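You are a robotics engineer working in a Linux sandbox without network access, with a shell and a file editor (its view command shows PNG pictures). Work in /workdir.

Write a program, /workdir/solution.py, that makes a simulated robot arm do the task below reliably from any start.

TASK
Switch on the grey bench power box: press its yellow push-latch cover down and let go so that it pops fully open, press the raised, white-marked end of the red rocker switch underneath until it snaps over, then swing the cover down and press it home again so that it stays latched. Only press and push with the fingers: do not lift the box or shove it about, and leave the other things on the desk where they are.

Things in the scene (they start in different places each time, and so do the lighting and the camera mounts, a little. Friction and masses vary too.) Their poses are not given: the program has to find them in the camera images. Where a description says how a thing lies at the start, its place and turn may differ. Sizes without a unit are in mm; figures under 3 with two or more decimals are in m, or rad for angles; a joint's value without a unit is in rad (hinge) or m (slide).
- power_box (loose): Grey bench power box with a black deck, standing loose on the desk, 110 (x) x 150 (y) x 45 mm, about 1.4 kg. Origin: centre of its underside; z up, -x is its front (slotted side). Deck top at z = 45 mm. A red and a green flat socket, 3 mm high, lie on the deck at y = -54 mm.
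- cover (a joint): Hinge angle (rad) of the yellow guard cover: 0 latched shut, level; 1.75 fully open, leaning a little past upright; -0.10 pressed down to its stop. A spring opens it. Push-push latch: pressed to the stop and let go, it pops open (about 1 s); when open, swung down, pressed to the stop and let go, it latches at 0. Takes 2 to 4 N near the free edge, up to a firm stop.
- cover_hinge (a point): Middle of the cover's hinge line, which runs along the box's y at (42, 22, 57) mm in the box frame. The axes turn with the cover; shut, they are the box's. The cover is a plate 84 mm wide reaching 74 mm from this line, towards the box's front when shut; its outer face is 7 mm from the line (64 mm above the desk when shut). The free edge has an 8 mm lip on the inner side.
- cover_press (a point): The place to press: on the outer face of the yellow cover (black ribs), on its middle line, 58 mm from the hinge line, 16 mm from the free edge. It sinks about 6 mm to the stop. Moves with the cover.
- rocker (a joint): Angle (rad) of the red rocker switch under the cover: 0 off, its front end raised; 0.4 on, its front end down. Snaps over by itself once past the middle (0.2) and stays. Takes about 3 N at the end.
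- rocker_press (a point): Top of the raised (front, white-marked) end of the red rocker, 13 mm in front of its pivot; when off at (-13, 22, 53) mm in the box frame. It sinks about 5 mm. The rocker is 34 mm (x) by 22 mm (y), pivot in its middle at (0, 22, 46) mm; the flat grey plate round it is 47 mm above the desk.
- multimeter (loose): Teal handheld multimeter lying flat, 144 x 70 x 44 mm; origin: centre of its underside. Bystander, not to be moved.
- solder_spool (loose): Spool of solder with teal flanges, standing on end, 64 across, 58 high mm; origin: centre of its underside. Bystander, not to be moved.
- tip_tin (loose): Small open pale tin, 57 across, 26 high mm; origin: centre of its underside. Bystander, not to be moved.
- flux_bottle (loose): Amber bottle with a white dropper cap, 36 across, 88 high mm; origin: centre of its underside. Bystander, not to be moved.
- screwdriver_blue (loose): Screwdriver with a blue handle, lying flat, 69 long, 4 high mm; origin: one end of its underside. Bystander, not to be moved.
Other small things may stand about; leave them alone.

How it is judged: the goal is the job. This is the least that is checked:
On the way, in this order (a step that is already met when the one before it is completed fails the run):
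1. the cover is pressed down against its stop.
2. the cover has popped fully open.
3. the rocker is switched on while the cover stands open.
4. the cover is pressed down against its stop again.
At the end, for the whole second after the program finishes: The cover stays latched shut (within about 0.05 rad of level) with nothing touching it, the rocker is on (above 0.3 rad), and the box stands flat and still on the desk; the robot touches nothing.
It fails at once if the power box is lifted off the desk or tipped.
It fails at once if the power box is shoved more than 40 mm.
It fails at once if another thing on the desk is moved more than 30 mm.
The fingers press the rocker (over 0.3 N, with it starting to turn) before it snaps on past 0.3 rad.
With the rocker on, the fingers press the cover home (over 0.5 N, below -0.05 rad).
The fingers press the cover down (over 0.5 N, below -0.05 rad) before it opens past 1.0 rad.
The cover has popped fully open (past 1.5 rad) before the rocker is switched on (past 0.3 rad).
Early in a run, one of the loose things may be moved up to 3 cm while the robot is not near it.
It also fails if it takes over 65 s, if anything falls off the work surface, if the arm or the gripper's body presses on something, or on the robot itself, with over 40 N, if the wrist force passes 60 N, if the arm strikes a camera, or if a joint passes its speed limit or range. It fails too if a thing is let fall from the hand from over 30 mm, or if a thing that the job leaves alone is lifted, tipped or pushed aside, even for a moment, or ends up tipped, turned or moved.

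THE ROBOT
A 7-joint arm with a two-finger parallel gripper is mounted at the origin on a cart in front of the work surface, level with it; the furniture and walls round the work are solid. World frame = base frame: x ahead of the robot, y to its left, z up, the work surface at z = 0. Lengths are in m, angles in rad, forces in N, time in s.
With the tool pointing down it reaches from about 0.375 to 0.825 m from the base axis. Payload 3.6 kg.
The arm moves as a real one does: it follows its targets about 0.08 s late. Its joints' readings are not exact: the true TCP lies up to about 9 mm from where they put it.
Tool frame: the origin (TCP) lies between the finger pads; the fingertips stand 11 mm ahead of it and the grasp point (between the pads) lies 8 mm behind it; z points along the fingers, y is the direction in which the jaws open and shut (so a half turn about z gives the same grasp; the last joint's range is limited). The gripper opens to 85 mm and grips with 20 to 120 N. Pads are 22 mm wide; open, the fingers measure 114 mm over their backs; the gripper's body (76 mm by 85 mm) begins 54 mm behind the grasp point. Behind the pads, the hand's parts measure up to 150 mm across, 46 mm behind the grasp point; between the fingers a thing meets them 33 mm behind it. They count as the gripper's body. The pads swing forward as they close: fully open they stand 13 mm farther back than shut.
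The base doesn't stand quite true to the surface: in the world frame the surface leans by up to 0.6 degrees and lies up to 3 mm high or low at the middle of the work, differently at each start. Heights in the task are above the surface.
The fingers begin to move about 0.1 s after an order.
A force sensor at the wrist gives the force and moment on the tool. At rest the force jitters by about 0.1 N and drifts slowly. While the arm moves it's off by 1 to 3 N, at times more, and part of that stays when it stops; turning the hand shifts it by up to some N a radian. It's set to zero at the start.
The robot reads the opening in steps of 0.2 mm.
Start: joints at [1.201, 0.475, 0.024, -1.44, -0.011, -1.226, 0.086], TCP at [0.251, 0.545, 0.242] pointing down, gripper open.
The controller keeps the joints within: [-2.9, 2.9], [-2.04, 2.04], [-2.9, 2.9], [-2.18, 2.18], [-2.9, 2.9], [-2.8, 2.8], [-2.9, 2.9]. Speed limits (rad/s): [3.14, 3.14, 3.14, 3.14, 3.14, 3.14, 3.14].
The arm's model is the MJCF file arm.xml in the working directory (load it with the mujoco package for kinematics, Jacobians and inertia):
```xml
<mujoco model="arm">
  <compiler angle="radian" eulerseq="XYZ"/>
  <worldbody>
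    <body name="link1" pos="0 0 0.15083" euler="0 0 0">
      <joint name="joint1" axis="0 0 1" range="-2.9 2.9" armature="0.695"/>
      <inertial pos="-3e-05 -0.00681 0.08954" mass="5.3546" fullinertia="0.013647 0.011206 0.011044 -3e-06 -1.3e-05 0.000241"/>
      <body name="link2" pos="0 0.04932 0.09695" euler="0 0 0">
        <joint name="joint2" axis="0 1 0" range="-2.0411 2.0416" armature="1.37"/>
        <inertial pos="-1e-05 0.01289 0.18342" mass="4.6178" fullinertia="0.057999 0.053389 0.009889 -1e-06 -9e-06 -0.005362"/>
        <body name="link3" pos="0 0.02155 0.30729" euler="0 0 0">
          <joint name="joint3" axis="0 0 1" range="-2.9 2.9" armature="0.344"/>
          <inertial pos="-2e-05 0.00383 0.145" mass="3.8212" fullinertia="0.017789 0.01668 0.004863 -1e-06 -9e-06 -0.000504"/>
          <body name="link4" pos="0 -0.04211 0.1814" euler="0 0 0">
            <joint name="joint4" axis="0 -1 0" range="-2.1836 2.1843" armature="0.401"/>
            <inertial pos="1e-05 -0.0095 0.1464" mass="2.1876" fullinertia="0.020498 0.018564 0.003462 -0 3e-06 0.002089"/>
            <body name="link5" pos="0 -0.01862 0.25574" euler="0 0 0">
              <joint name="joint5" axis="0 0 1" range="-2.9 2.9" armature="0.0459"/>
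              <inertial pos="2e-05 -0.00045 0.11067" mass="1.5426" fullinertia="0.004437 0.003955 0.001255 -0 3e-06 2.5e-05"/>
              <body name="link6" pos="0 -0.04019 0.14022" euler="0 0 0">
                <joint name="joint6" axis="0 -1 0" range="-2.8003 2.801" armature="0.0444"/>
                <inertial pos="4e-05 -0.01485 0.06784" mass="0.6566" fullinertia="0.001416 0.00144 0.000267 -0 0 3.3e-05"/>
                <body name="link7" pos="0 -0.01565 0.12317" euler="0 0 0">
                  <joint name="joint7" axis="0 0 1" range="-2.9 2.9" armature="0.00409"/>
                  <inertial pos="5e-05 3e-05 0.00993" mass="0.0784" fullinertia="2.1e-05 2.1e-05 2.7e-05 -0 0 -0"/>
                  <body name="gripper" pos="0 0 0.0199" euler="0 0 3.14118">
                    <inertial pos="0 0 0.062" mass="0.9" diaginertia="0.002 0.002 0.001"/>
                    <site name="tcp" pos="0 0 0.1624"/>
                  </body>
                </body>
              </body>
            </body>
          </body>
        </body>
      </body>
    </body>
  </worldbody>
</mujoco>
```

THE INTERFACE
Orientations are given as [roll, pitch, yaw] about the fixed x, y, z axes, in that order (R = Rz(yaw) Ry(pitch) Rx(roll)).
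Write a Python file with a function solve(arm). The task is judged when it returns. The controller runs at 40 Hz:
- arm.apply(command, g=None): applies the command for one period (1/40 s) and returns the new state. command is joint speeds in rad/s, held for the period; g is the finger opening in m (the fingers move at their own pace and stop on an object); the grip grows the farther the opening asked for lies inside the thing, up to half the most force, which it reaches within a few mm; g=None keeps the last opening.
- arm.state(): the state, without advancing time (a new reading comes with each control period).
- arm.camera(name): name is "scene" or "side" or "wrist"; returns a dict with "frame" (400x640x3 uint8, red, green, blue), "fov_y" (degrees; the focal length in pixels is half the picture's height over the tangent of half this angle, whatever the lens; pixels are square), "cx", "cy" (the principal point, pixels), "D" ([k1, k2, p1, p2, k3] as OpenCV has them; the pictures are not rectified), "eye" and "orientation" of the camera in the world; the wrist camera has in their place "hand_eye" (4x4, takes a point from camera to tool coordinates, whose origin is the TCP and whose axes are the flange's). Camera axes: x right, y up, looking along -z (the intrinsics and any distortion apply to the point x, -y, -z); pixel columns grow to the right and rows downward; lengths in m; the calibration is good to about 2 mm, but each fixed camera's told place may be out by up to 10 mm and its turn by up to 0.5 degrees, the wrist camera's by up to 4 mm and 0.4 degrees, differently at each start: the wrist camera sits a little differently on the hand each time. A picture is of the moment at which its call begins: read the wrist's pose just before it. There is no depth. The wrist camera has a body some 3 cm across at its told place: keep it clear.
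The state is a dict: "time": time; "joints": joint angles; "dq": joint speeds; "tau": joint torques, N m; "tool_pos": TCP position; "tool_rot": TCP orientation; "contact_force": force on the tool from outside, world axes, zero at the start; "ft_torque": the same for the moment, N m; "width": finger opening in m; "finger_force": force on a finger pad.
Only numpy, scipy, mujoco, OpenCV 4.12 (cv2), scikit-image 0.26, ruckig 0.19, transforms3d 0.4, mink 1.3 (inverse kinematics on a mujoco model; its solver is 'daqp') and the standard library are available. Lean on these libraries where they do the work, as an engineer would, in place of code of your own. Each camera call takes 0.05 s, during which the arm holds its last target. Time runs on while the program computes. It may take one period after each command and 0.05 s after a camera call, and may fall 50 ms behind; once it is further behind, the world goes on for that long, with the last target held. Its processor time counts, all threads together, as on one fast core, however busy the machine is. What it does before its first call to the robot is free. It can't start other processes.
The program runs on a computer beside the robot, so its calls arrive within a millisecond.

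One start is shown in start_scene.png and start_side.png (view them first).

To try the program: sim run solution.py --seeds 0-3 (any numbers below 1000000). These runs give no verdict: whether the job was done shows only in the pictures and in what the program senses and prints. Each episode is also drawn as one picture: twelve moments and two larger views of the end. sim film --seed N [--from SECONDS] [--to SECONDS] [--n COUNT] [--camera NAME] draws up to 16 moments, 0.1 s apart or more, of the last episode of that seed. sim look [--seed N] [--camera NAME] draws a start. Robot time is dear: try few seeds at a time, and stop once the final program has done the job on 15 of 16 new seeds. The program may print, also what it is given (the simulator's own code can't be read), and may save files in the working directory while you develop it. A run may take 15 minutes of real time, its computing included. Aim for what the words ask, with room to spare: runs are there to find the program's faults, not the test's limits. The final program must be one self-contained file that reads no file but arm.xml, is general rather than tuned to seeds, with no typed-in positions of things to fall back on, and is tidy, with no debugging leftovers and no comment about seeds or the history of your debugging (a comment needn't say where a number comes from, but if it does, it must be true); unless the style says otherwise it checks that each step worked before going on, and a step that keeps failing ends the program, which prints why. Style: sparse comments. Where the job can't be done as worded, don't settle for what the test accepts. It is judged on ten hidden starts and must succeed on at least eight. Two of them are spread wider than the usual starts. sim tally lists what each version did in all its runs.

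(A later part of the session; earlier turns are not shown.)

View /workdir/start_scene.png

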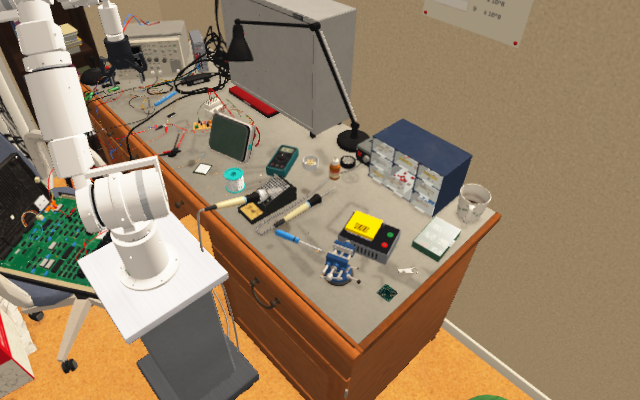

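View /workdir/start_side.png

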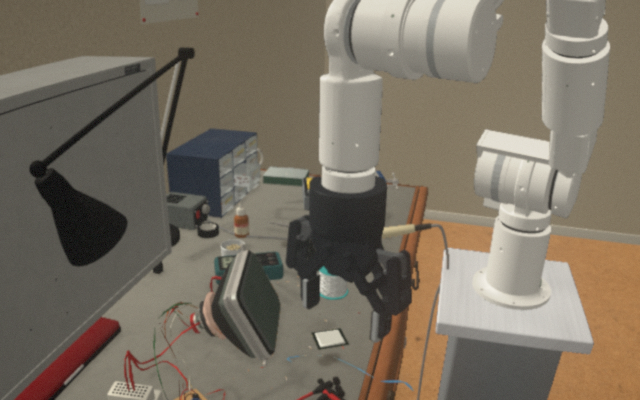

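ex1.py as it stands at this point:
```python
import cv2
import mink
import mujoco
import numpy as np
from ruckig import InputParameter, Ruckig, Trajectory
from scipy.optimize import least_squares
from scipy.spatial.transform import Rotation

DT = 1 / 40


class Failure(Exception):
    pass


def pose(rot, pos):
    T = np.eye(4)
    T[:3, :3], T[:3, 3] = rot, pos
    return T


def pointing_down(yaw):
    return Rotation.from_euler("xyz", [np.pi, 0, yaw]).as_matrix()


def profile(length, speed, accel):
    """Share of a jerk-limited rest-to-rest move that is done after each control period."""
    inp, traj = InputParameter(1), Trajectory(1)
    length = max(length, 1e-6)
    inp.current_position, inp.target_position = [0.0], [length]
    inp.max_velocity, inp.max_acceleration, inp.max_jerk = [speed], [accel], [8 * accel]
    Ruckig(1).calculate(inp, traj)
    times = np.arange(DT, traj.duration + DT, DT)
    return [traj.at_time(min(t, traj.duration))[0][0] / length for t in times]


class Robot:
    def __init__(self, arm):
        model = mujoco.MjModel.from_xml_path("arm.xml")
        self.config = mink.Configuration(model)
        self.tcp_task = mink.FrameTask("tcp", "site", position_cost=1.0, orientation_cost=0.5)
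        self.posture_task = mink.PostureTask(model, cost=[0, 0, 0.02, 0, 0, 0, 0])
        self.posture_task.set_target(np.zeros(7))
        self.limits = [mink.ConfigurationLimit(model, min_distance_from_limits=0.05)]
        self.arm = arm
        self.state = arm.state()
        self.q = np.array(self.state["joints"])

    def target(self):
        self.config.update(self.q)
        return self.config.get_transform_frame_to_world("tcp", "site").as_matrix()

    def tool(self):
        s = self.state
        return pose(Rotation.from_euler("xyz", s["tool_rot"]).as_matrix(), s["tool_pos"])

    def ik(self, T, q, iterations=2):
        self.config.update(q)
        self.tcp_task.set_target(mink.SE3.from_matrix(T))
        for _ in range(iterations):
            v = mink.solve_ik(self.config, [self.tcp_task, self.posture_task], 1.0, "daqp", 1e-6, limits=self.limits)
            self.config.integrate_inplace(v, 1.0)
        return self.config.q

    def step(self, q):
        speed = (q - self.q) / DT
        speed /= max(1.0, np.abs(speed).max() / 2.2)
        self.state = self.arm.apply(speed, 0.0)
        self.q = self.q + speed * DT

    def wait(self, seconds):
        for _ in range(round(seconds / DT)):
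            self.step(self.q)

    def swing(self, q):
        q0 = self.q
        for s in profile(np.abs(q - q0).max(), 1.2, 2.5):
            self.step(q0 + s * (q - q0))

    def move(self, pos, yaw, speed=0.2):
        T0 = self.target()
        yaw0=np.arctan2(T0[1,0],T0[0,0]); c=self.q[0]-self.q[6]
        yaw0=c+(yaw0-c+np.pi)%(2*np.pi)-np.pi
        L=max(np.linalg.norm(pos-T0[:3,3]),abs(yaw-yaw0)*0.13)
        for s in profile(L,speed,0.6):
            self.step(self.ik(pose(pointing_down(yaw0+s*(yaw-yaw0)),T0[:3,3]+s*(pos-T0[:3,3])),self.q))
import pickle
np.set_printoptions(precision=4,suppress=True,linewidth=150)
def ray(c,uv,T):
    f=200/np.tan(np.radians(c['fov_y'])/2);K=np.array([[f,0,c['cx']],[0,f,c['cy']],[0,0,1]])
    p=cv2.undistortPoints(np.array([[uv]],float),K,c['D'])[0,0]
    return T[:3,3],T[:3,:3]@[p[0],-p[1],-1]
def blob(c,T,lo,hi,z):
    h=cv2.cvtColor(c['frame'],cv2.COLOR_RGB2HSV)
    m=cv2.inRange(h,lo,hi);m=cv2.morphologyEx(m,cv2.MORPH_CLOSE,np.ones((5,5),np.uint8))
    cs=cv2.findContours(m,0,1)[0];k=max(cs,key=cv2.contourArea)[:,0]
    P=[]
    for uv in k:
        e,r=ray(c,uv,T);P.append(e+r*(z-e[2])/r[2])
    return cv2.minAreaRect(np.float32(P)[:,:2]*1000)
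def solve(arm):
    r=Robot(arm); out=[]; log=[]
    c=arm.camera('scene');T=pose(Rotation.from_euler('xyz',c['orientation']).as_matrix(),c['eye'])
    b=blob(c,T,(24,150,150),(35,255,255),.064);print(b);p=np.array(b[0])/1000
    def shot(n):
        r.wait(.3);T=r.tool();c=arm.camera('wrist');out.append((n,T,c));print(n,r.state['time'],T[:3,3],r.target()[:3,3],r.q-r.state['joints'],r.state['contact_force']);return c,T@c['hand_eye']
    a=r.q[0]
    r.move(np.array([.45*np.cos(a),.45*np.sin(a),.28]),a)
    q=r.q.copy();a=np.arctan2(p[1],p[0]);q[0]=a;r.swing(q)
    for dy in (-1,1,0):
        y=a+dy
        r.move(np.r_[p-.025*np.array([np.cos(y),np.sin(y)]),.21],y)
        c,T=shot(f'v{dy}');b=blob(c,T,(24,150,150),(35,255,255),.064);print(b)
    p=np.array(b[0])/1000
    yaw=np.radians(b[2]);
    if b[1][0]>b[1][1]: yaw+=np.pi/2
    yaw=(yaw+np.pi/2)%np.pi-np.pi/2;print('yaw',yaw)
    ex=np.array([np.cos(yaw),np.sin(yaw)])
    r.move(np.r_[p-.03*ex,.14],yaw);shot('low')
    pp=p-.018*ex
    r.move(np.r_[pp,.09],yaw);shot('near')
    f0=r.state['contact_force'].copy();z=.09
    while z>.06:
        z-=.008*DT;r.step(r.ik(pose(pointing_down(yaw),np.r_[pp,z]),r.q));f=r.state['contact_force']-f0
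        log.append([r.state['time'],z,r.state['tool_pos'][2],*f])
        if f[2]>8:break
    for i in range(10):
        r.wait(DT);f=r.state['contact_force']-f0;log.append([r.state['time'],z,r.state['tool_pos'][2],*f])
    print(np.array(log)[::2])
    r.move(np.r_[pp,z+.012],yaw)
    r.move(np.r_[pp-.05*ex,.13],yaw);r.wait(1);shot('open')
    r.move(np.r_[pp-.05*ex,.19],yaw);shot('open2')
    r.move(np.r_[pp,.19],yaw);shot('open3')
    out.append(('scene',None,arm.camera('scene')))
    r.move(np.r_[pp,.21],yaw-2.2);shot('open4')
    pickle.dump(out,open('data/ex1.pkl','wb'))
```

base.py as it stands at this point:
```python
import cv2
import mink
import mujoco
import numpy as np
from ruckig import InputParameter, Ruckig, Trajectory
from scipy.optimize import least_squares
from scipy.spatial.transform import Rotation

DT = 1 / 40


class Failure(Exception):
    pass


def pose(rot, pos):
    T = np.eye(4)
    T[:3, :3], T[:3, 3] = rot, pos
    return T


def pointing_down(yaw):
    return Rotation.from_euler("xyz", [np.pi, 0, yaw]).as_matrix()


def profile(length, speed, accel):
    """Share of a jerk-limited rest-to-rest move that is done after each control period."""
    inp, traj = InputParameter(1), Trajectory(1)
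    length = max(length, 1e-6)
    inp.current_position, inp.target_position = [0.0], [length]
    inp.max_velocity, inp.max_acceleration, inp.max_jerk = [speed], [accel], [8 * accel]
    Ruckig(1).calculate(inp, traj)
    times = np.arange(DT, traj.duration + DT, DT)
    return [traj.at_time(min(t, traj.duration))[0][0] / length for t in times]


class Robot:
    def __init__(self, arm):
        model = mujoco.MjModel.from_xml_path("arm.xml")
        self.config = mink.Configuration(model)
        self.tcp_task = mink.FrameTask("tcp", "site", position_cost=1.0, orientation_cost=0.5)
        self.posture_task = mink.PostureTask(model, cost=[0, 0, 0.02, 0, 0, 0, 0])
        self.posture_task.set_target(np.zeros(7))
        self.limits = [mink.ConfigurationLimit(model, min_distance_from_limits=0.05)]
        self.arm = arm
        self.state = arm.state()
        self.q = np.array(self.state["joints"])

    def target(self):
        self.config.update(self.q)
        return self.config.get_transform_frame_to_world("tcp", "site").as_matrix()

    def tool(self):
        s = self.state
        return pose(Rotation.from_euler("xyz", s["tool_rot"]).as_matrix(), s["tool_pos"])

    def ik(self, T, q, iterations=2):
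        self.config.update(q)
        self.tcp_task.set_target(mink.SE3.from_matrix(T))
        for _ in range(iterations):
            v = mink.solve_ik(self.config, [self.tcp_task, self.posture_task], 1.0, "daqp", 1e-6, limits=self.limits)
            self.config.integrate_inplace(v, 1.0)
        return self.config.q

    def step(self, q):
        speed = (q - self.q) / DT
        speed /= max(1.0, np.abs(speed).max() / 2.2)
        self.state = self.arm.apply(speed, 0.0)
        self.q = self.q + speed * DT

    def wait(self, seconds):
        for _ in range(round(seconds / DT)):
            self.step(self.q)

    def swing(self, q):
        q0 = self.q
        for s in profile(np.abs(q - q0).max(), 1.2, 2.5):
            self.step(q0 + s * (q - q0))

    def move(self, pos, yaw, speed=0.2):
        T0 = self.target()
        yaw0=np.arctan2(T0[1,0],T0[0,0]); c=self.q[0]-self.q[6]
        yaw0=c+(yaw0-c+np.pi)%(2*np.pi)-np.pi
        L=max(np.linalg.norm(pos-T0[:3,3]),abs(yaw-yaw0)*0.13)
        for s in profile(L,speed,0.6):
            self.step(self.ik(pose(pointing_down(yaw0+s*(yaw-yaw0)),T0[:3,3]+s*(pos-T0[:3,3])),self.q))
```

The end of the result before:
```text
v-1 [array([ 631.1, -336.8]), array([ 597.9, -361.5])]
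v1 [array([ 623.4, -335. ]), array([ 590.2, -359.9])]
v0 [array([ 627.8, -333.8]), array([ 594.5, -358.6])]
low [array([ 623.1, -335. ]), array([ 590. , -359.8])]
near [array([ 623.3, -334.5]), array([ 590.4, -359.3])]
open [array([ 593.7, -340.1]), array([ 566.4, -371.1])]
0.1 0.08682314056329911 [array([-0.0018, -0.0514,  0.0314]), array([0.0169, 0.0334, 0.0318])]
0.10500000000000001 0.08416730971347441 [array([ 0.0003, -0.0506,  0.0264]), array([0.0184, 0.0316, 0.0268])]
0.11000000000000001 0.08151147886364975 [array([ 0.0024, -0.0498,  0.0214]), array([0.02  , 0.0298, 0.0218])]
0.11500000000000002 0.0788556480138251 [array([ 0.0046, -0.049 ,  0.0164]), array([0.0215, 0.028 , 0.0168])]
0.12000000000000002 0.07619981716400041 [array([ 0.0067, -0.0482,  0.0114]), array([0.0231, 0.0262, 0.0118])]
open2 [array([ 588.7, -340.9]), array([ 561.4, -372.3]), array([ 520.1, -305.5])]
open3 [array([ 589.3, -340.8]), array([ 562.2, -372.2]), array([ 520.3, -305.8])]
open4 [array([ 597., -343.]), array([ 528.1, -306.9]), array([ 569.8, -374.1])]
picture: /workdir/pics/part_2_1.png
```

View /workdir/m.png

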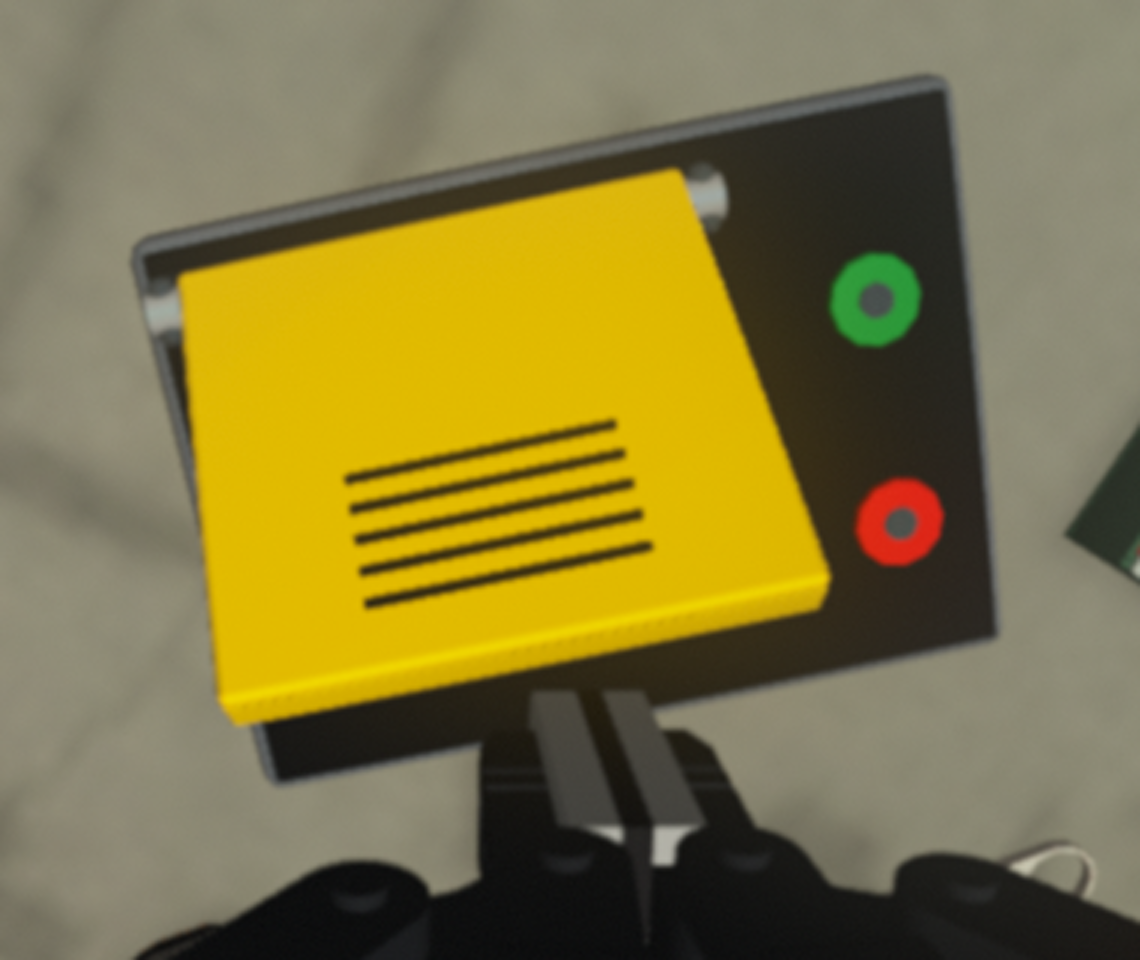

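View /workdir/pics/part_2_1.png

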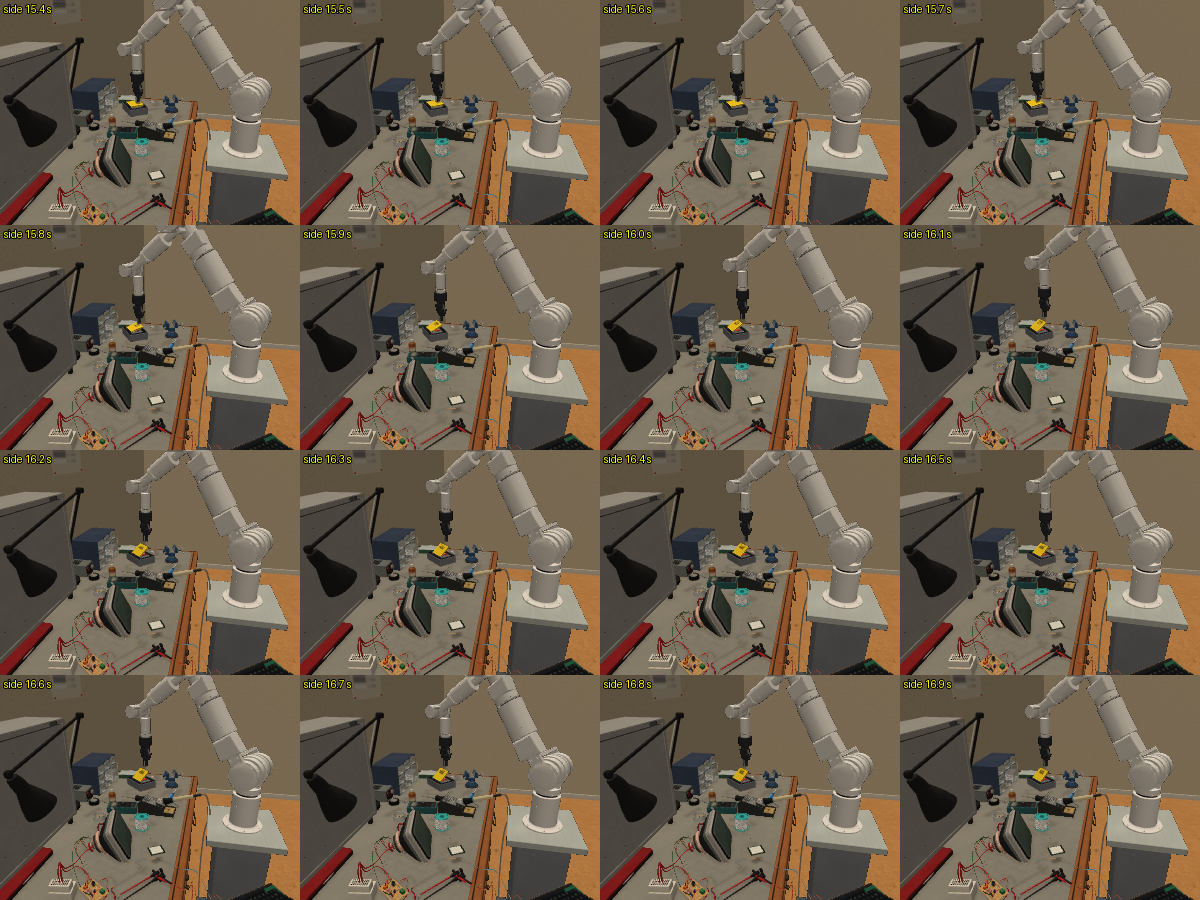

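```bash
cd /workdir; python - <<'E'
s=open('ex1.py').read()
a=s.index("    print(np.array(log)[::2])")
s=s[:a]+'''    old=r.step;L=[]
    def step(q):
        old(q);S=r.state;f=S['contact_force']-f0;d=(S['tool_pos'][:2]-pp)*1000;ey=np.array([-ex[1],ex[0]])
        L.append([S['time'],d@ex,d@ey,S['tool_pos'][2]*1000,f[:2]@ex,f[:2]@ey,f[2],S['finger_force'],S['width']*1000,*S['ft_torque']])
    r.step=step
    r.move(np.r_[pp,z+.012],yaw)
    r.move(np.r_[pp-.05*ex,.13],yaw);r.wait(.3);shot('open')
    out.append(('scene',None,arm.camera('scene')));out.append(('side',None,arm.camera('side')))
    r.move(np.r_[pp-.05*ex,.19],yaw);shot('open2')
    np.set_printoptions(precision=2,threshold=100000)
    print(np.array(L)[::2])
    pickle.dump(out,open('data/ex2.pkl','wb'))
'''
open('ex2.py','w').write(s)
E
sim run ex2.py --seeds 1; python -c "
import pickle,cv2,numpy as np
d={n:c['frame'][:,:,::-1] for n,T,c in pickle.load(open('data/ex2.pkl','rb'))}
z=lambda i:cv2.resize(i,(720,720),interpolation=cv2.INTER_CUBIC)
cv2.imwrite('m.png',np.hstack([z(d['scene'][150:250,320:420]),z(d['side'][130:220,250:340])]))"
```

View /workdir/m.png

```text
seed 1: ran (19.45 s)
  peaks (forces smoothed over 0.04 s; joint_speed as a share of its limit): {'wrist_N': 11.43, 'joint_speed': 0.52}
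  printed:
    ((569.6494750976562, -294.0191345214844), (82.30623626708984, 85.72113800048828), 35.937103271484375)
    v-1 5.2 [ 0.5669 -0.2733  0.2118] [ 0.5673 -0.2691  0.21  ] [ 0.004   0.0009  0.0013 -0.0027  0.0029 -0.0006 -0.0006] [-4.2152  3.3535  0.0381]
    ((576.9356689453125, -283.7505798339844), (75.04168701171875, 83.26092529296875), 36.6949462890625)
    v1 7.325 [ 0.5468 -0.3107  0.2117] [ 0.548  -0.3065  0.21  ] [ 0.0028  0.0002  0.003  -0.0034  0.0032  0.0016  0.0013] [-1.7007 -0.5801  0.0492]
    ((569.2642822265625, -282.1721496582031), (75.12802124023438, 82.89277648925781), 36.752620697021484)
    v0 8.8 [ 0.5471 -0.2879  0.2112] [ 0.5474 -0.2826  0.21  ] [ 0.0041 -0.0014  0.003  -0.0048  0.0033 -0.0002 -0.0012] [-3.9318  0.6639 -0.1055]
    ((573.5372314453125, -280.8501281738281), (75.12208557128906, 83.17115020751953), 36.72834396362305)
    yaw 0.6410305309702067
    low 10.35 [ 0.5491 -0.3038  0.1426] [ 0.5495 -0.2988  0.14  ] [ 0.0034  0.0015  0.0029 -0.0036  0.0035 -0.0003  0.0013] [-1.2152 -0.5939  0.1992]
    near 11.425 [ 0.5587 -0.2968  0.0914] [ 0.5591 -0.2916  0.09  ] [ 0.0037 -0.0002  0.0029 -0.0035  0.0035 -0.0004  0.    ] [-1.2026 -0.4347 -0.0832]
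    open 16.875 [ 0.5198 -0.3241  0.1317] [ 0.519  -0.3215  0.13  ] [-0.0006  0.0003  0.0026 -0.0035  0.0032 -0.0003  0.0001] [-0.6009 -0.3554  0.3362]
    open2 18.1 [ 0.5164 -0.3278  0.1918] [ 0.519  -0.3215  0.19  ] [ 0.0064  0.0004  0.0034 -0.0032  0.0037  0.0012 -0.0003] [-1.077  -0.3299  0.026 ]
    [[ 15.    -3.59  -3.95  66.36  -3.9    3.16  10.43   5.29  -0.     0.07   0.93   0.03]
     [ 15.05  -3.59  -3.95  66.36  -3.92   3.34  10.42   5.29  -0.     0.07   0.93   0.02]
     [ 15.1   -3.59  -3.95  66.36  -3.97   3.09  10.46   5.29  -0.     0.06   0.91   0.01]
     [ 15.15  -3.59  -3.95  66.36  -3.89   2.98  10.28   5.28  -0.     0.07   0.89   0.01]
     [ 15.2   -3.66  -3.74  66.43  -1.8   -0.51   8.59   4.47   0.    -0.21   0.17   0.02]
     [ 15.25  -3.61  -3.68  66.88  -2.06  -1.19   2.16   1.22   0.    -0.4    0.16   0.  ]
     [ 15.3   -3.67  -3.1   68.13   0.06  -0.77   0.83   0.79  -0.    -0.2   -0.17   0.01]
     [ 15.35  -3.64  -2.68  70.38   0.68  -1.08   1.42   0.62  -0.    -0.03  -0.18  -0.01]
     [ 15.4   -3.37  -2.71  72.5    0.62  -0.69   1.14   0.19  -0.    -0.02  -0.08   0.01]
     [ 15.45  -3.21  -2.69  73.75   0.02  -0.19   1.36   0.51  -0.    -0.01  -0.02  -0.  ]
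     [ 15.5   -3.07  -2.71  74.58   0.4    0.01   1.23   0.61  -0.     0.05  -0.03  -0.01]
     [ 15.55  -2.96  -2.71  75.29   0.39   0.25   1.36   0.75  -0.     0.09  -0.04  -0.01]
     [ 15.6   -2.81  -2.64  76.32   0.67  -0.4    0.61   0.57  -0.     0.04  -0.2   -0.02]
     [ 15.65  -2.77  -2.35  78.16   0.23  -0.09  -0.2    0.23  -0.     0.01  -0.07   0.  ]
     [ 15.7   -2.94  -2.02  81.21  -0.56  -0.43  -1.09   0.    -0.     0.01   0.01  -0.02]
     [ 15.75  -4.65  -2.42  85.53   2.27   0.75  -1.5    0.     0.     0.1   -0.08   0.02]
     [ 15.8   -9.98  -3.32  90.71   0.49  -0.21  -0.34   0.46   0.     0.08  -0.1    0.01]
     [ 15.85 -16.01  -3.54  96.43   0.28   0.16   0.32   0.1    0.     0.06  -0.04  -0.01]
     [ 15.9  -22.77  -3.69 102.68   0.07  -0.22  -1.05   0.     0.     0.     0.01  -0.  ]
     [ 15.95 -29.61  -3.97 109.12   0.16  -0.72   0.6    0.73  -0.     0.06  -0.14   0.01]
     [ 16.   -34.18  -4.26 114.92   6.49  -3.25  -4.49   3.35  -0.     0.34  -1.12   0.  ]
     [ 16.05 -39.79  -3.9  120.37  -0.09  -0.27  -0.99   0.58  -0.     0.1   -0.11  -0.01]
     [ 16.1  -45.44  -3.74 125.06  -0.49   0.39  -0.55   0.5    0.     0.11  -0.08  -0.01]
     [ 16.15 -49.92  -4.46 128.41   1.57   0.21  -0.71   0.98   0.     0.2   -0.27  -0.02]
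     [ 16.2  -53.4   -4.93 130.46   1.87   0.31  -1.45   1.36  -0.     0.23  -0.37  -0.01]
     [ 16.25 -55.76  -5.1  131.46   1.64   0.29  -1.1    0.96  -0.     0.19  -0.24  -0.  ]
     [ 16.3  -56.69  -5.08 131.78   0.71  -0.19  -0.14   0.71  -0.     0.05  -0.18  -0.01]
     [ 16.35 -56.2   -4.86 131.86   0.41  -0.48   0.64   0.41  -0.    -0.02  -0.13  -0.01]
     [ 16.4  -55.63  -4.56 131.84   0.61  -0.34   0.58   0.37  -0.    -0.    -0.09  -0.  ]
     [ 16.45 -55.03  -4.32 131.85   0.6   -0.36   0.6    0.36  -0.     0.    -0.11  -0.01]
     [ 16.5  -54.44  -4.09 131.85   0.34  -0.41   0.5    0.36  -0.     0.01  -0.12  -0.  ]
     [ 16.55 -53.85  -3.85 131.84   0.5   -0.52   0.57   0.37  -0.    -0.01  -0.11  -0.  ]
     [ 16.6  -53.33  -3.48 131.73   0.49  -0.51   0.44   0.41  -0.    -0.02  -0.12   0.01]
     [ 16.65 -52.79  -3.22 131.71   0.46  -0.49   0.76   0.39  -0.    -0.02  -0.11  -0.01]
     [ 16.7  -52.25  -2.98 131.69   0.49  -0.37   0.65   0.38  -0.    -0.02  -0.1   -0.  ]
     [ 16.75 -51.72  -2.77 131.69   0.36  -0.22   0.92   0.37  -0.     0.    -0.1    0.  ]
     [ 16.8  -51.2   -2.57 131.69   0.46  -0.45   0.6    0.38  -0.    -0.01  -0.09   0.01]
     [ 16.85 -50.85  -2.44 131.69   0.75  -0.33   0.64   0.39  -0.     0.02  -0.13  -0.  ]
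     [ 17.05 -51.03  -2.48 131.7    0.75  -0.41   0.35   0.5   -0.     0.05  -0.14  -0.02]
     [ 17.1  -51.05  -2.48 131.69   0.74  -0.35   0.29   0.51  -0.     0.03  -0.14   0.01]
     [ 17.15 -51.08  -2.39 131.7    1.16  -0.67   0.14   0.6   -0.     0.    -0.2   -0.01]
     [ 17.2  -51.23  -2.04 131.84   1.74  -1.69  -1.45   1.24  -0.    -0.04  -0.41   0.01]
     [ 17.25 -51.24  -1.28 132.71   4.83  -3.24  -5.18   2.73  -0.     0.07  -0.96   0.01]
     [ 17.3  -52.12  -0.02 135.18   2.06  -0.63  -3.31   1.22  -0.     0.16  -0.35  -0.04]
     [ 17.35 -52.4    0.1  140.1    1.55  -0.48  -3.41   1.02  -0.     0.15  -0.31  -0.02]
     [ 17.4  -52.17  -0.54 146.84   2.29  -1.1   -3.65   1.37  -0.     0.24  -0.45   0.01]
     [ 17.45 -52.19  -1.13 154.62   2.53  -0.19  -1.39   1.29  -0.     0.27  -0.4   -0.01]
     [ 17.5  -52.36  -1.57 162.73   1.46  -0.42  -0.16   0.38  -0.     0.03  -0.14   0.01]
     [ 17.55 -52.94  -1.86 170.66   0.78   0.19  -0.55   0.03  -0.    -0.     0.    -0.  ]
     [ 17.6  -53.49  -1.99 177.68  -0.47   0.43   0.73   0.     0.    -0.01   0.02  -0.  ]
     [ 17.65 -53.9   -2.07 183.4   -0.68   0.06   0.57   0.     0.    -0.01   0.03   0.  ]
     [ 17.7  -54.22  -2.2  187.57   0.65   0.48   0.24   0.     0.    -0.     0.02  -0.01]
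     [ 17.75 -54.44  -2.39 190.13  -0.12   0.36   0.89   0.     0.     0.01   0.01   0.02]
     [ 17.8  -54.57  -2.61 191.29  -0.02   0.14   0.36   0.     0.     0.     0.01   0.  ]
     [ 17.85 -54.71  -2.75 191.53   0.2    0.03   0.26   0.     0.    -0.01   0.02  -0.  ]
     [ 17.9  -54.9   -2.86 191.57   0.21   0.18   0.06   0.     0.     0.01   0.02   0.02]
     [ 17.95 -55.11  -3.01 191.62   0.04   0.17   0.01   0.     0.    -0.     0.01  -0.01]
     [ 18.   -55.34  -3.16 191.68  -0.02   0.19   0.19   0.     0.     0.01   0.01   0.  ]
     [ 18.05 -55.58  -3.32 191.71   0.14   0.19   0.12   0.     0.    -0.01   0.01   0.01]
     [ 18.1  -55.87  -3.47 191.75   0.16   0.01   0.11   0.     0.    -0.     0.02  -0.  ]]
seed 1 drawn, picture: /workdir/pics/film_3_1.png
1 run
```

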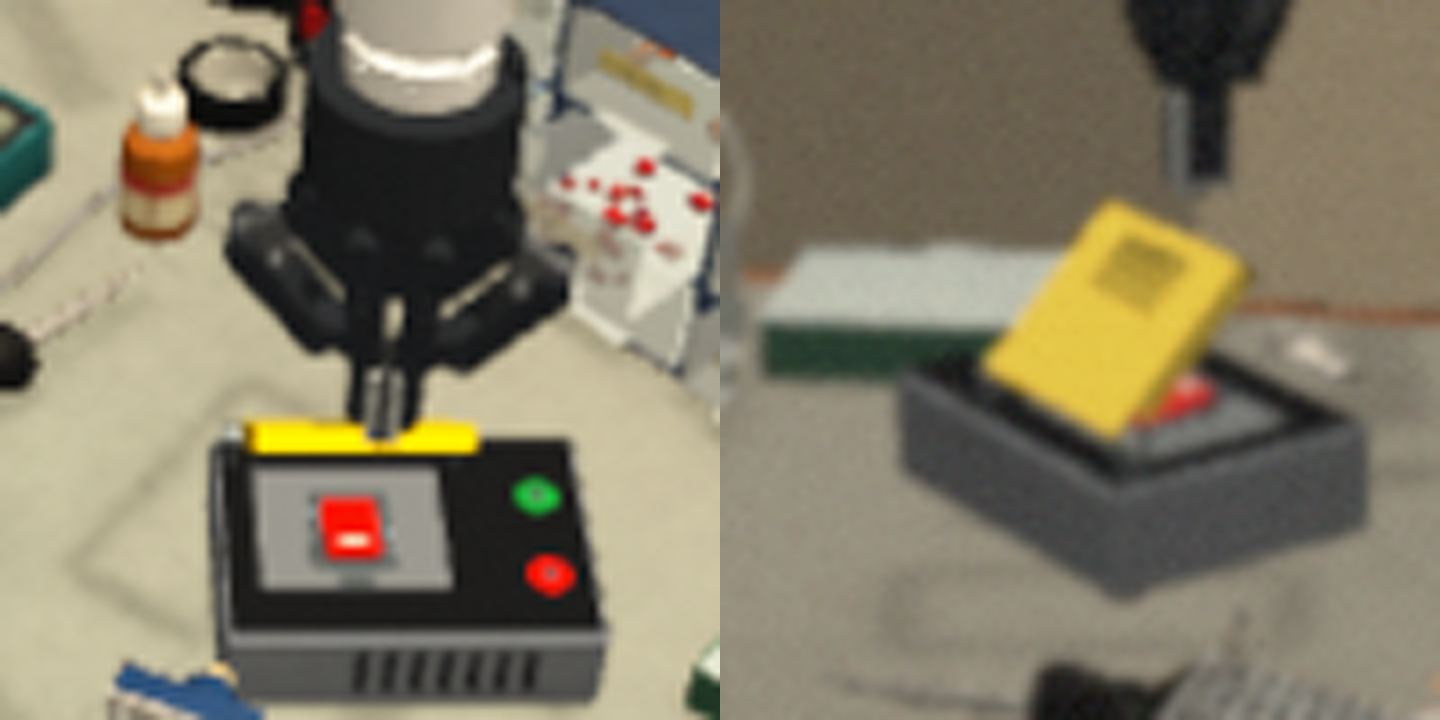

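```bash
cd /workdir; cat > an2.py <<'E'
from ex1 import *
d=pickle.load(open('data/ex1.pkl','rb'))
for n,T,c in d[:4]+d[6:8]:
    C=T@c['hand_eye'];h=cv2.cvtColor(c['frame'],cv2.COLOR_RGB2HSV)
    def bp(k,z):
        return np.float32([(lambda e,r:1000*(e+r*(z-.002-e[2])/r[2])[:2])(*ray(c,uv,C)) for uv in k.reshape(-1,2)])
    def cen(P):
        M=cv2.moments(P);return np.array([M['m10'],M['m01']])/M['m00']
    S=[];R=None
    for m in (cv2.inRange(h,(50,130,90),(80,255,255)),cv2.inRange(h,(0,170,150),(6,255,255))|cv2.inRange(h,(174,170,150),(180,255,255))):
        for k in cv2.findContours(m,0,1)[0]:
            if 900>cv2.contourArea(k)>200: P=bp(k,.048);S.append(cen(P));print('  sock dia',np.sqrt(cv2.contourArea(P)*4/np.pi),np.median(h[k[:,0,1],k[:,0,0]],0))
            elif cv2.contourArea(k)>900: R=bp(k,.051)
    g,r=S[:2];ex=(g-r)/np.linalg.norm(g-r);A=np.array([ex,[-ex[1],ex[0]]]);o=(g+r)/2
    B=lambda P:(P-o)@A.T+[0,-54]
    print(n,'spacing',np.linalg.norm(g-r),np.degrees(np.arctan2(ex[1],ex[0])))
    if R is not None: print(' rocker',B(R).min(0),B(R).max(0));continue
    m=cv2.inRange(h,(22,150,130),(35,255,255));cs,hi=cv2.findContours(m,cv2.RETR_CCOMP,1);i=int(np.argmax([cv2.contourArea(k) for k in cs]))
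    P=B(bp(cs[i],.064));print(' cover',P.min(0),P.max(0))
    P=B(bp(np.vstack([k for k,hh in zip(cs,hi[0]) if hh[3]==i]),.064));print(' ribs',P.min(0),P.max(0))
E
python an2.py
```

```text
  sock dia 15.871783125186564 [ 62. 161. 108.]
  sock dia 15.524536165202163 [  2. 217. 177.]
v-1 spacing 41.697753201748824 36.57902443190045
 cover [-29.1466 -20.7646] [46.8802 63.5527]
 ribs [-19.8233   2.0219] [ 1.921  40.8687]
  sock dia 15.88070568013625 [ 59. 155. 109.]
  sock dia 15.652200614263299 [  3. 219. 174.]
v1 spacing 41.764166104369345 36.77329278030716
 cover [-29.0304 -20.5848] [47.1967 63.2061]
 ribs [-20.0192   1.7979] [ 1.9906 40.6749]
  sock dia 15.932352998166182 [ 61. 155. 108.]
  sock dia 15.611575443207778 [  2.  218.  174.5]
v0 spacing 41.79704821173919 36.718483000789355
 cover [-29.0258 -20.6126] [47.0496 63.4976]
 ribs [-20.1052   2.0361] [ 1.9109 40.9903]
  sock dia 15.835401840863987 [ 61. 161. 111.]
  sock dia 15.711831413924221 [  3.  224.  174.5]
low spacing 41.72666702662174 36.80874295696215
 cover [-28.8134 -20.632 ] [47.1026 62.8604]
 ribs [-20.0574   1.2383] [ 1.7991 40.6948]
  sock dia 16.136723214616907 [ 63.  157.  115.5]
  sock dia 15.965884174310016 [  1. 212. 183.]
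open2 spacing 41.90258501592644 49.02336366707789
 rocker [-13.7356  10.6595] [19.7904 32.3152]
  sock dia 16.080402343313242 [ 62. 157. 110.]
  sock dia 15.793893246312402 [  1. 218. 178.]
open3 spacing 41.83351946536358 49.259108070001616
 rocker [-14.0984  10.6629] [20.5876 32.5331]
```

```bash
cd /workdir; cat > solution.py <<'E'
"""Switch on the bench power box: pop its cover, press the rocker, latch the cover again.

The scene camera finds the yellow cover. The wrist camera then fixes the box's pose from its two
sockets, and corrects its own mounting by looking with the hand at several turns. All presses are
made with the shut fingertips pointing down, and end on force.
"""
from collections import namedtuple

import cv2
import mink
import mujoco
import numpy as np
from ruckig import InputParameter, Ruckig, Trajectory
from scipy.optimize import least_squares
from scipy.spatial.transform import Rotation

DT = 1 / 40
TIME_LIMIT = 60.0
ATTEMPTS = 3

# Box frame, m.
SOCKETS = np.array([[0.018, -0.054, 0.048], [-0.024, -0.054, 0.048]])  # green, red
SOCKET_DIAMETER = 0.016
HINGE = np.array([0.042, 0.022, 0.057])
COVER_LENGTH, COVER_WIDTH, COVER_FACE = 0.074, 0.084, 0.007
COVER_PRESS = np.array([-0.016, 0.022, 0.064])
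# The whole flat of the fingertips must stay in front of the rocker's pivot.
ROCKER_PRESS = np.array([-0.019, 0.022, 0.053])
VIEW_CENTRE = np.array([0.0, 0.0, 0.0])

TIP_AHEAD, TIP_HALF_WIDTH = 0.011, 0.011
TRANSIT_RADIUS, TRANSIT_HEIGHT = 0.45, 0.26
VIEW_HEIGHT = 0.19

TOUCH_FORCE = 0.25  # on a pad
COVER_FORCE, ROCKER_FORCE, BUMP_FORCE = 9.0, 7.0, 12.0  # at the wrist
PRESS_SPEED = 0.008

YELLOW = [((22, 150, 90), (36, 255, 255))]
GREEN = [((48, 110, 60), (80, 255, 255))]
RED = [((0, 150, 100), (8, 255, 255)), ((172, 150, 100), (180, 255, 255))]

# Fingertip heights at the first touch and at the end of a press.
Press = namedtuple("Press", "touch stop")


class Failure(Exception):
    pass


def pose(rot, pos):
    T = np.eye(4)
    T[:3, :3], T[:3, 3] = rot, pos
    return T


def transform(T, points):
    return np.asarray(points) @ T[:3, :3].T + T[:3, 3]


def rpy(angles):
    return Rotation.from_euler("xyz", angles).as_matrix()


def box_pose(x, y, z, yaw):
    return pose(rpy([0, 0, yaw]), [x, y, z])


def heading(yaw):
    return np.array([np.cos(yaw), np.sin(yaw), 0.0])


def wrap(angle, period=2 * np.pi):
    return (angle + period / 2) % period - period / 2


def cover_point(angle, along, out, across=0.0):
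    """Box coordinates of a point that turns with the cover."""
    c, s = np.cos(angle), np.sin(angle)
    return HINGE + [out * s - along * c, across, along * s + out * c]


def profile(length, speed, accel):
    """Share of a jerk-limited rest-to-rest move that is done after each control period."""
    length = max(length, 1e-6)
    inp, traj = InputParameter(1), Trajectory(1)
    inp.current_position, inp.target_position = [0.0], [length]
    inp.max_velocity, inp.max_acceleration, inp.max_jerk = [speed], [accel], [10 * accel]
    Ruckig(1).calculate(inp, traj)
    times = np.arange(DT, traj.duration + DT, DT)
    return [traj.at_time(min(t, traj.duration))[0][0] / length for t in times]


class Robot:
    """Moves the shut fingertips, pointing down, to a place `tip` with the hand turned to `yaw`."""

    def __init__(self, arm):
        model = mujoco.MjModel.from_xml_path("arm.xml")
        self.config = mink.Configuration(model)
        self.tool_task = mink.FrameTask("tcp", "site", position_cost=1.0, orientation_cost=0.5)
        self.elbow_task = mink.PostureTask(model, cost=[0, 0, 0.02, 0, 0, 0, 0])
        self.elbow_task.set_target(np.zeros(7))
        self.limits = [mink.ConfigurationLimit(model, min_distance_from_limits=0.03)]
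        self.arm = arm
        self.state = arm.state()
        self.q = np.array(self.state["joints"])
        self.tip = self.measured_tip()
        self.yaw = self.state["tool_rot"][2]

    def tool(self):
        return pose(rpy(self.state["tool_rot"]), self.state["tool_pos"])

    def measured_tip(self):
        return transform(self.tool(), [0, 0, TIP_AHEAD])

    def step(self, q):
        speed = (q - self.q) / DT
        speed /= max(1.0, np.abs(speed).max() / 2.2)
        self.state = self.arm.apply(speed, 0.0)
        self.q = self.q + speed * DT

    def step_to(self, tip, yaw):
        self.tip, self.yaw = np.array(tip), yaw
        target = pose(rpy([np.pi, 0, yaw]), self.tip + [0, 0, TIP_AHEAD])
        self.tool_task.set_target(mink.SE3.from_matrix(target))
        self.config.update(self.q)
        for _ in range(2):
            dq = mink.solve_ik(self.config, [self.tool_task, self.elbow_task], 1.0, "daqp", 1e-6,
                               limits=self.limits)
            self.config.integrate_inplace(dq, 1.0)
        self.step(self.config.q)

    def wait(self, seconds):
        """Holds still; returns the mean wrist force over the last part of the wait."""
        forces = []
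        for _ in range(round(seconds / DT)):
            self.step(self.q)
            forces.append(self.state["contact_force"])
        return np.mean(forces[-5:], axis=0)

    def follow(self, path, length, speed, accel=0.5, guarded=False):
        """Runs along path(s) -> (tip, yaw), s from 0 to 1."""
        rest = np.array(self.state["contact_force"])
        for s in profile(length, speed, accel):
            self.step_to(*path(s))
            if guarded and np.linalg.norm(self.state["contact_force"] - rest) > BUMP_FORCE:
                raise Failure("the hand bumped into something")

    def move(self, tip, yaw=None, speed=0.2, **options):
        tip0, yaw0 = self.tip, self.yaw
        turn = 0.0 if yaw is None else yaw - yaw0
        length = max(np.linalg.norm(tip - tip0), 0.12 * abs(turn))
        self.follow(lambda s: (tip0 + s * (tip - tip0), yaw0 + s * turn), length, speed, **options)

    def swing_to(self, bearing):
        """Draws the hand in, clear of tall things on the desk, and swings it round the base."""
        start = np.arctan2(self.tip[1], self.tip[0])

        def path(s):
            angle = start + s * (bearing - start)
            return TRANSIT_RADIUS * heading(angle) + [0, 0, TRANSIT_HEIGHT], angle

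        self.move(*path(0.0), speed=0.3, accel=0.8)
        self.follow(path, TRANSIT_RADIUS * abs(bearing - start), 0.5, accel=0.9)

    def lift(self, height):
        """Straight up, faster than the cover rises: an edge sliding over the pads can drag the box."""
        self.move(np.array([*self.tip[:2], height]), speed=0.45, accel=2.5)

    def press(self, point, force, clearance):
        """Comes down on `point` from `clearance` above it until the wrist feels `force`."""
        self.move(np.array([*point[:2], self.tip[2]]))
        self.move(point + [0, 0, clearance], speed=0.15, guarded=True)
        rest = self.wait(0.3)
        touch = None
        while self.state["contact_force"][2] - rest[2] < force:
            if self.tip[2] < point[2] - 0.02:
                raise Failure("the fingers met no firm stop")
            goal = self.tip - [0, 0, PRESS_SPEED * DT]
            if touch is None:
                goal[:2] += 2.0 * DT * (point - self.measured_tip())[:2]
            self.step_to(goal, self.yaw)
            if touch is None and self.state["finger_force"] > TOUCH_FORCE:
                touch = self.measured_tip()[2]
        self.wait(0.2)
        stop = self.measured_tip()[2]
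        return Press(stop if touch is None else touch, stop)


class View:
    """A picture, with the camera's pose split into the pose of its carrier and its mounting."""

    def __init__(self, shot, carrier, mount):
        self.hsv = cv2.cvtColor(shot["frame"], cv2.COLOR_RGB2HSV)
        f = self.hsv.shape[0] / 2 / np.tan(np.radians(shot["fov_y"]) / 2)
        self.K = np.array([[f, 0, shot["cx"]], [0, f, shot["cy"]], [0, 0, 1]])
        self.D = np.asarray(shot["D"], float)
        self.carrier = carrier
        self.mount = mount @ np.diag([1.0, -1.0, -1.0, 1.0])  # OpenCV's camera axes

    def camera(self, correction=None):
        if correction is None:
            return self.carrier @ self.mount
        return self.carrier @ self.mount @ pose(rpy(correction[3:]), correction[:3])

    def project(self, points, correction=None):
        local = transform(np.linalg.inv(self.camera(correction)), points)
        return cv2.projectPoints(local, np.zeros(3), np.zeros(3), self.K, self.D)[0][:, 0]

    def on_plane(self, pixels, height):
        C = self.camera()
        xy = cv2.undistortPoints(np.reshape(pixels, (-1, 1, 2)).astype(float), self.K, self.D)[:, 0]
        rays = np.c_[xy, np.ones(len(xy))] @ C[:3, :3].T
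        return C[:3, 3] + rays * ((height - C[2, 3]) / rays[:, 2:])

    def mask(self, colour):
        return np.bitwise_or.reduce([cv2.inRange(self.hsv, lo, hi) for lo, hi in colour])

    def blobs(self, colour, height):
        """Yields the pixel centre and the outline, laid on a level plane, of each patch of colour."""
        for contour in cv2.findContours(self.mask(colour), cv2.RETR_EXTERNAL, cv2.CHAIN_APPROX_NONE)[0]:
            hull = cv2.convexHull(contour)
            m = cv2.moments(hull)
            if m["m00"] > 60 and cv2.contourArea(contour) > 0.6 * m["m00"]:
                outline = self.on_plane(hull, height)[:, :2].astype(np.float32)
                yield np.array([m["m10"], m["m01"]]) / m["m00"], outline

    def find_cover(self):
        """World position of the yellow patch within reach that is most like the shut cover."""
        found = []
        for centre, outline in self.blobs(YELLOW, COVER_PRESS[2]):
            place = self.on_plane(centre, COVER_PRESS[2])[0]
            misfit = abs(np.log(cv2.contourArea(outline) / (COVER_LENGTH * COVER_WIDTH)))
            if misfit < 1.0 and place[0] > 0.2 and 0.3 < np.hypot(*place[:2]) < 0.85:
                found.append((misfit, place))
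        return min(found, key=lambda f: f[0])[1] if found else None

    def find_sockets(self):
        """Pixels of the green and the red socket, told by their size, roundness and spacing."""
        def discs(colour):
            for centre, outline in self.blobs(colour, SOCKETS[0, 2]):
                radius = cv2.minEnclosingCircle(outline)[1]
                round_ = cv2.contourArea(outline) > 0.8 * np.pi * radius ** 2
                if round_ and abs(2 * radius / SOCKET_DIAMETER - 1) < 0.2:
                    yield centre

        def misfit(pair):
            green, red = self.on_plane(pair, SOCKETS[0, 2])
            return abs(np.linalg.norm(green - red) - np.linalg.norm(SOCKETS[0] - SOCKETS[1]))

        reds = list(discs(RED))
        best = min((np.array([g, r]) for g in discs(GREEN) for r in reds), key=misfit, default=None)
        return best if best is not None and misfit(best) < 0.005 else None

    def cover_angle(self, box, correction):
        """The hinge angle whose silhouette best overlaps the yellow in the picture, and that overlap."""
        yellow = self.mask(YELLOW) > 0
        angles = np.arange(-0.1, 1.9, 0.05)
        section = [(-0.002, COVER_FACE), (-0.002, 0.003), (COVER_LENGTH, COVER_FACE), (COVER_LENGTH, -0.004)]
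        shapes = []
        for angle in angles:
            corners = [cover_point(angle, *p, side * COVER_WIDTH / 2) for p in section for side in (-1, 1)]
            pixels = self.project(transform(box, corners), correction).round().astype(np.int32)
            shapes.append(cv2.fillConvexPoly(np.zeros(yellow.shape, np.uint8), cv2.convexHull(pixels), 1) > 0)
        yellow &= np.logical_or.reduce(shapes)
        overlap = [np.count_nonzero(s & yellow) / max(np.count_nonzero(s | yellow), 1) for s in shapes]
        return angles[np.argmax(overlap)], max(overlap)


class Job:
    def __init__(self, arm):
        self.arm = arm
        self.robot = Robot(arm)
        self.box = None  # x, y, z, yaw
        self.correction = np.zeros(6)  # of the wrist camera's mounting
        self.hand_yaw = None
        self.touch_offset = 0.0  # height as felt less height as seen

    def report(self, text):
        print(f"{self.robot.state['time']:5.1f} s: {text}")

    def attempts(self, step, seconds):
        for _ in range(ATTEMPTS):
            if self.robot.state["time"] + seconds > TIME_LIMIT:
                raise Failure(f"no time left to {step}")
            yield
        raise Failure(f"could not {step} in {ATTEMPTS} attempts")

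    def world(self, point):
        return transform(box_pose(*self.box), point) + [0, 0, self.touch_offset]

    def fixed_view(self, name):
        shot = self.arm.camera(name)
        return View(shot, np.eye(4), pose(rpy(shot["orientation"]), shot["eye"]))

    def wrist_view(self, centre, yaw, height=VIEW_HEIGHT):
        """Looks down on `centre`, with the fingers standing back out of the way."""
        tip = centre - 0.045 * heading(yaw)
        self.robot.move(np.array([*tip[:2], height]), yaw)
        self.robot.wait(0.3)
        tool = self.robot.tool()
        shot = self.arm.camera("wrist")
        return View(shot, tool, np.asarray(shot["hand_eye"]))

    def set_box(self, box):
        """Also turns the jaws along the hinge, whichever way round keeps the last joint mid-range."""
        self.box = np.array(box)
        bearing = np.arctan2(box[1], box[0])
        if self.hand_yaw is None or abs(self.hand_yaw - bearing) > 1.8:
            self.hand_yaw = bearing
        self.hand_yaw += wrap(box[3] - self.hand_yaw, np.pi)

    def socket_errors(self, view, sockets, box, correction):
        return (view.project(transform(box_pose(*box), SOCKETS), correction) - sockets).ravel()

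    def find_box(self):
        cover = None
        for name in ("scene", "side", "scene"):
            if cover is None:
                cover = self.fixed_view(name).find_cover()
        if cover is None:
            raise Failure("the fixed cameras show no yellow cover")
        bearing = np.arctan2(cover[1], cover[0])
        self.robot.swing_to(bearing)
        for turn in (0.0, 1.3, -1.3, 0.0):
            view = self.wrist_view(cover, bearing + turn, TRANSIT_HEIGHT)
            sockets = view.find_sockets()
            if sockets is not None:
                green, red = view.on_plane(sockets, SOCKETS[0, 2])
                yaw = np.arctan2(green[1] - red[1], green[0] - red[0])
                self.set_box([*(green - rpy([0, 0, yaw]) @ SOCKETS[0]), yaw])
                return
            seen = view.find_cover()
            cover = cover if seen is None else seen
        raise Failure("the wrist camera shows no sockets beside the cover")

    def calibrate(self):
        """Fits the box's pose and the wrist camera's mounting to views with the hand at three turns."""
        spread = np.r_[[0.003] * 3, [0.005] * 3]
        for _ in self.attempts("get views of the box that agree", 30):
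            first = np.copysign(0.9, self.robot.yaw - self.hand_yaw)
            centre = self.world(SOCKETS.mean(axis=0) / 2)
            views = [self.wrist_view(centre, self.hand_yaw + turn) for turn in (first, -first, 0.0)]
            seen = [(v, s) for v in views if (s := v.find_sockets()) is not None]
            if len(seen) < 2:
                continue

            def errors(p):
                pixels = [self.socket_errors(v, s, p[:4], p[4:]) for v, s in seen]
                return np.concatenate([*pixels, 0.5 * p[4:] / spread])

            fit = least_squares(errors, np.r_[self.box, np.zeros(6)], x_scale=0.01)
            worst = np.abs(fit.fun[:-6]).max()
            self.report(f"box at {fit.x[:4].round(4)}, views agree within {worst:.1f} px")
            if worst < 3.0 and len(seen) == len(views):
                self.correction = fit.x[4:]
                self.set_box(fit.x[:4])
                return
            self.update_box(*seen[-1])

    def update_box(self, view, sockets):
        def box(p):
            return [p[0], p[1], self.box[2], p[2]]

        fit = least_squares(lambda p: self.socket_errors(view, sockets, box(p), self.correction),
                            self.box[[0, 1, 3]], x_scale=0.01)
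        self.set_box(box(fit.x))

    def inspect(self):
        """Brings the box's pose up to date and returns the cover's angle."""
        for height in VIEW_HEIGHT + np.array([0.0, 0.03, 0.06]):
            view = self.wrist_view(self.world(VIEW_CENTRE), self.hand_yaw, height)
            sockets = view.find_sockets()
            if sockets is None:
                continue
            before = self.box
            self.update_box(view, sockets)
            angle, overlap = view.cover_angle(box_pose(*self.box), self.correction)
            shift = 1000 * np.linalg.norm((self.box - before)[:2])
            self.report(f"cover at {angle:.2f} rad (overlap {overlap:.2f}), box shifted {shift:.1f} mm")
            if overlap > 0.4:
                return angle
        raise Failure("lost sight of the box")

    def settled_cover_angle(self):
        self.robot.lift(VIEW_HEIGHT)
        self.robot.wait(0.5)
        angle = self.inspect()
        if 0.2 < angle < 1.6:
            self.robot.wait(1.0)
            angle = self.inspect()
        return angle

    def open_cover(self):
        self.inspect()
        for _ in self.attempts("pop the cover open", 25):
            self.touch_offset = 0.0
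            point = self.world(COVER_PRESS)
            self.robot.move(self.robot.tip, self.hand_yaw)
            press = self.robot.press(point, COVER_FORCE, clearance=0.013)
            self.touch_offset = press.touch - point[2]
            self.report(f"cover pressed down {1000 * (press.touch - press.stop):.1f} mm")
            angle = self.settled_cover_angle()
            if angle >= 1.6:
                return
            if angle > 0.2:
                raise Failure("the cover sticks part of the way open")

    def switch_on(self):
        for _ in self.attempts("switch the rocker on", 20):
            point = self.world(ROCKER_PRESS)
            press = self.robot.press(point, ROCKER_FORCE, clearance=0.008)
            # A rocker that has snapped over stays down, so a light second touch meets it lower.
            self.robot.move(point + [0, 0, 0.004])
            check = self.robot.press(point, 1.5, clearance=0.004)
            self.robot.move(np.array([*self.robot.tip[:2], VIEW_HEIGHT]), speed=0.25, accel=0.8)
            sunk = point[2] - check.touch
            self.report(f"rocker pressed down {1000 * (press.touch - press.stop):.1f} mm, "
                        f"stays {1000 * sunk:.1f} mm down")
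            self.inspect()
            if sunk > 0.002 and press.touch - check.touch > 0.002:
                return

    def closing_tip(self, angle):
        """Where the fingertips are when their leading edge holds the cover at `angle`."""
        along = np.interp(angle, [0.0, 1.2], [0.064, 0.058])
        return self.world(cover_point(angle, along, COVER_FACE) + [TIP_HALF_WIDTH, 0, 0])

    def close_cover(self):
        behind, nearly_shut = 2.0, 0.12
        robot = self.robot
        for _ in self.attempts("latch the cover", 11):
            start = self.closing_tip(behind)
            robot.move(np.array([*start[:2], self.world(HINGE)[2] + COVER_LENGTH + 0.03]), self.hand_yaw)
            robot.move(start, speed=0.1, guarded=True)
            robot.follow(lambda s: (self.closing_tip(behind + s * (nearly_shut - behind)), self.hand_yaw),
                         0.06 * (behind - nearly_shut), 0.05, accel=0.2, guarded=True)
            point = self.closing_tip(0.0)
            press = robot.press(point, COVER_FORCE, clearance=robot.tip[2] - point[2])
            self.report(f"cover pressed {1000 * (point[2] - press.stop):.1f} mm below level")
            angle = self.settled_cover_angle()
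            if angle < 0.15:
                return
            if angle < 1.6:
                raise Failure("the cover sticks part of the way open")


def solve(arm):
    job = Job(arm)
    try:
        job.find_box()
        job.calibrate()
        job.open_cover()
        job.switch_on()
        job.close_cover()
        job.report("done: rocker on, cover latched")
    except Failure as failure:
        job.report(f"stopped: {failure}")
        job.robot.move(np.array([*job.robot.tip[:2], max(job.robot.tip[2], VIEW_HEIGHT)]))
E
cat > wrap.txt <<'E'

_solve = solve
def solve(arm):
    import pickle
    class A:
        def __init__(s): s.log=[]; s.shots=[]
        def state(s): return arm.state()
        def apply(s,c,g=None):
            st=arm.apply(c,g); s.log.append((np.array(c),st)); return st
        def camera(s,n):
            st=arm.state(); c=arm.camera(n); s.shots.append((n,st,c)); return c
    a=A()
    try: _solve(a)
    finally:
        k=int(abs(a.shots[0][2]['eye'][0])*1e7)%100000
        print('log',k); pickle.dump((a.log,a.shots),open(f'data/run_{k}.pkl','wb'))
E
cat solution.py wrap.txt > dev.py; sim run dev.py --seeds 1
```

```text
seed 1: ran (29.8 s)
  peaks (forces smoothed over 0.04 s; joint_speed as a share of its limit): {'wrist_N': 35.43, 'joint_speed': 0.56}
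  printed:
      9.3 s: box at [ 0.5807 -0.3066 -0.0042  0.642 ], views agree within 0.1 px
     10.2 s: cover at 0.05 rad (overlap 0.99), box shifted 0.2 mm
     15.3 s: cover pressed down 6.1 mm
     17.4 s: cover at 1.75 rad (overlap 0.93), box shifted 0.2 mm
     25.4 s: rocker pressed down 6.3 mm, stays 5.3 mm down
     26.4 s: cover at 1.75 rad (overlap 0.91), box shifted 0.2 mm
     27.8 s: stopped: the hand bumped into something
    log 47313
seed 1 drawn, picture: /workdir/pics/film_4_1.png
1 run
```

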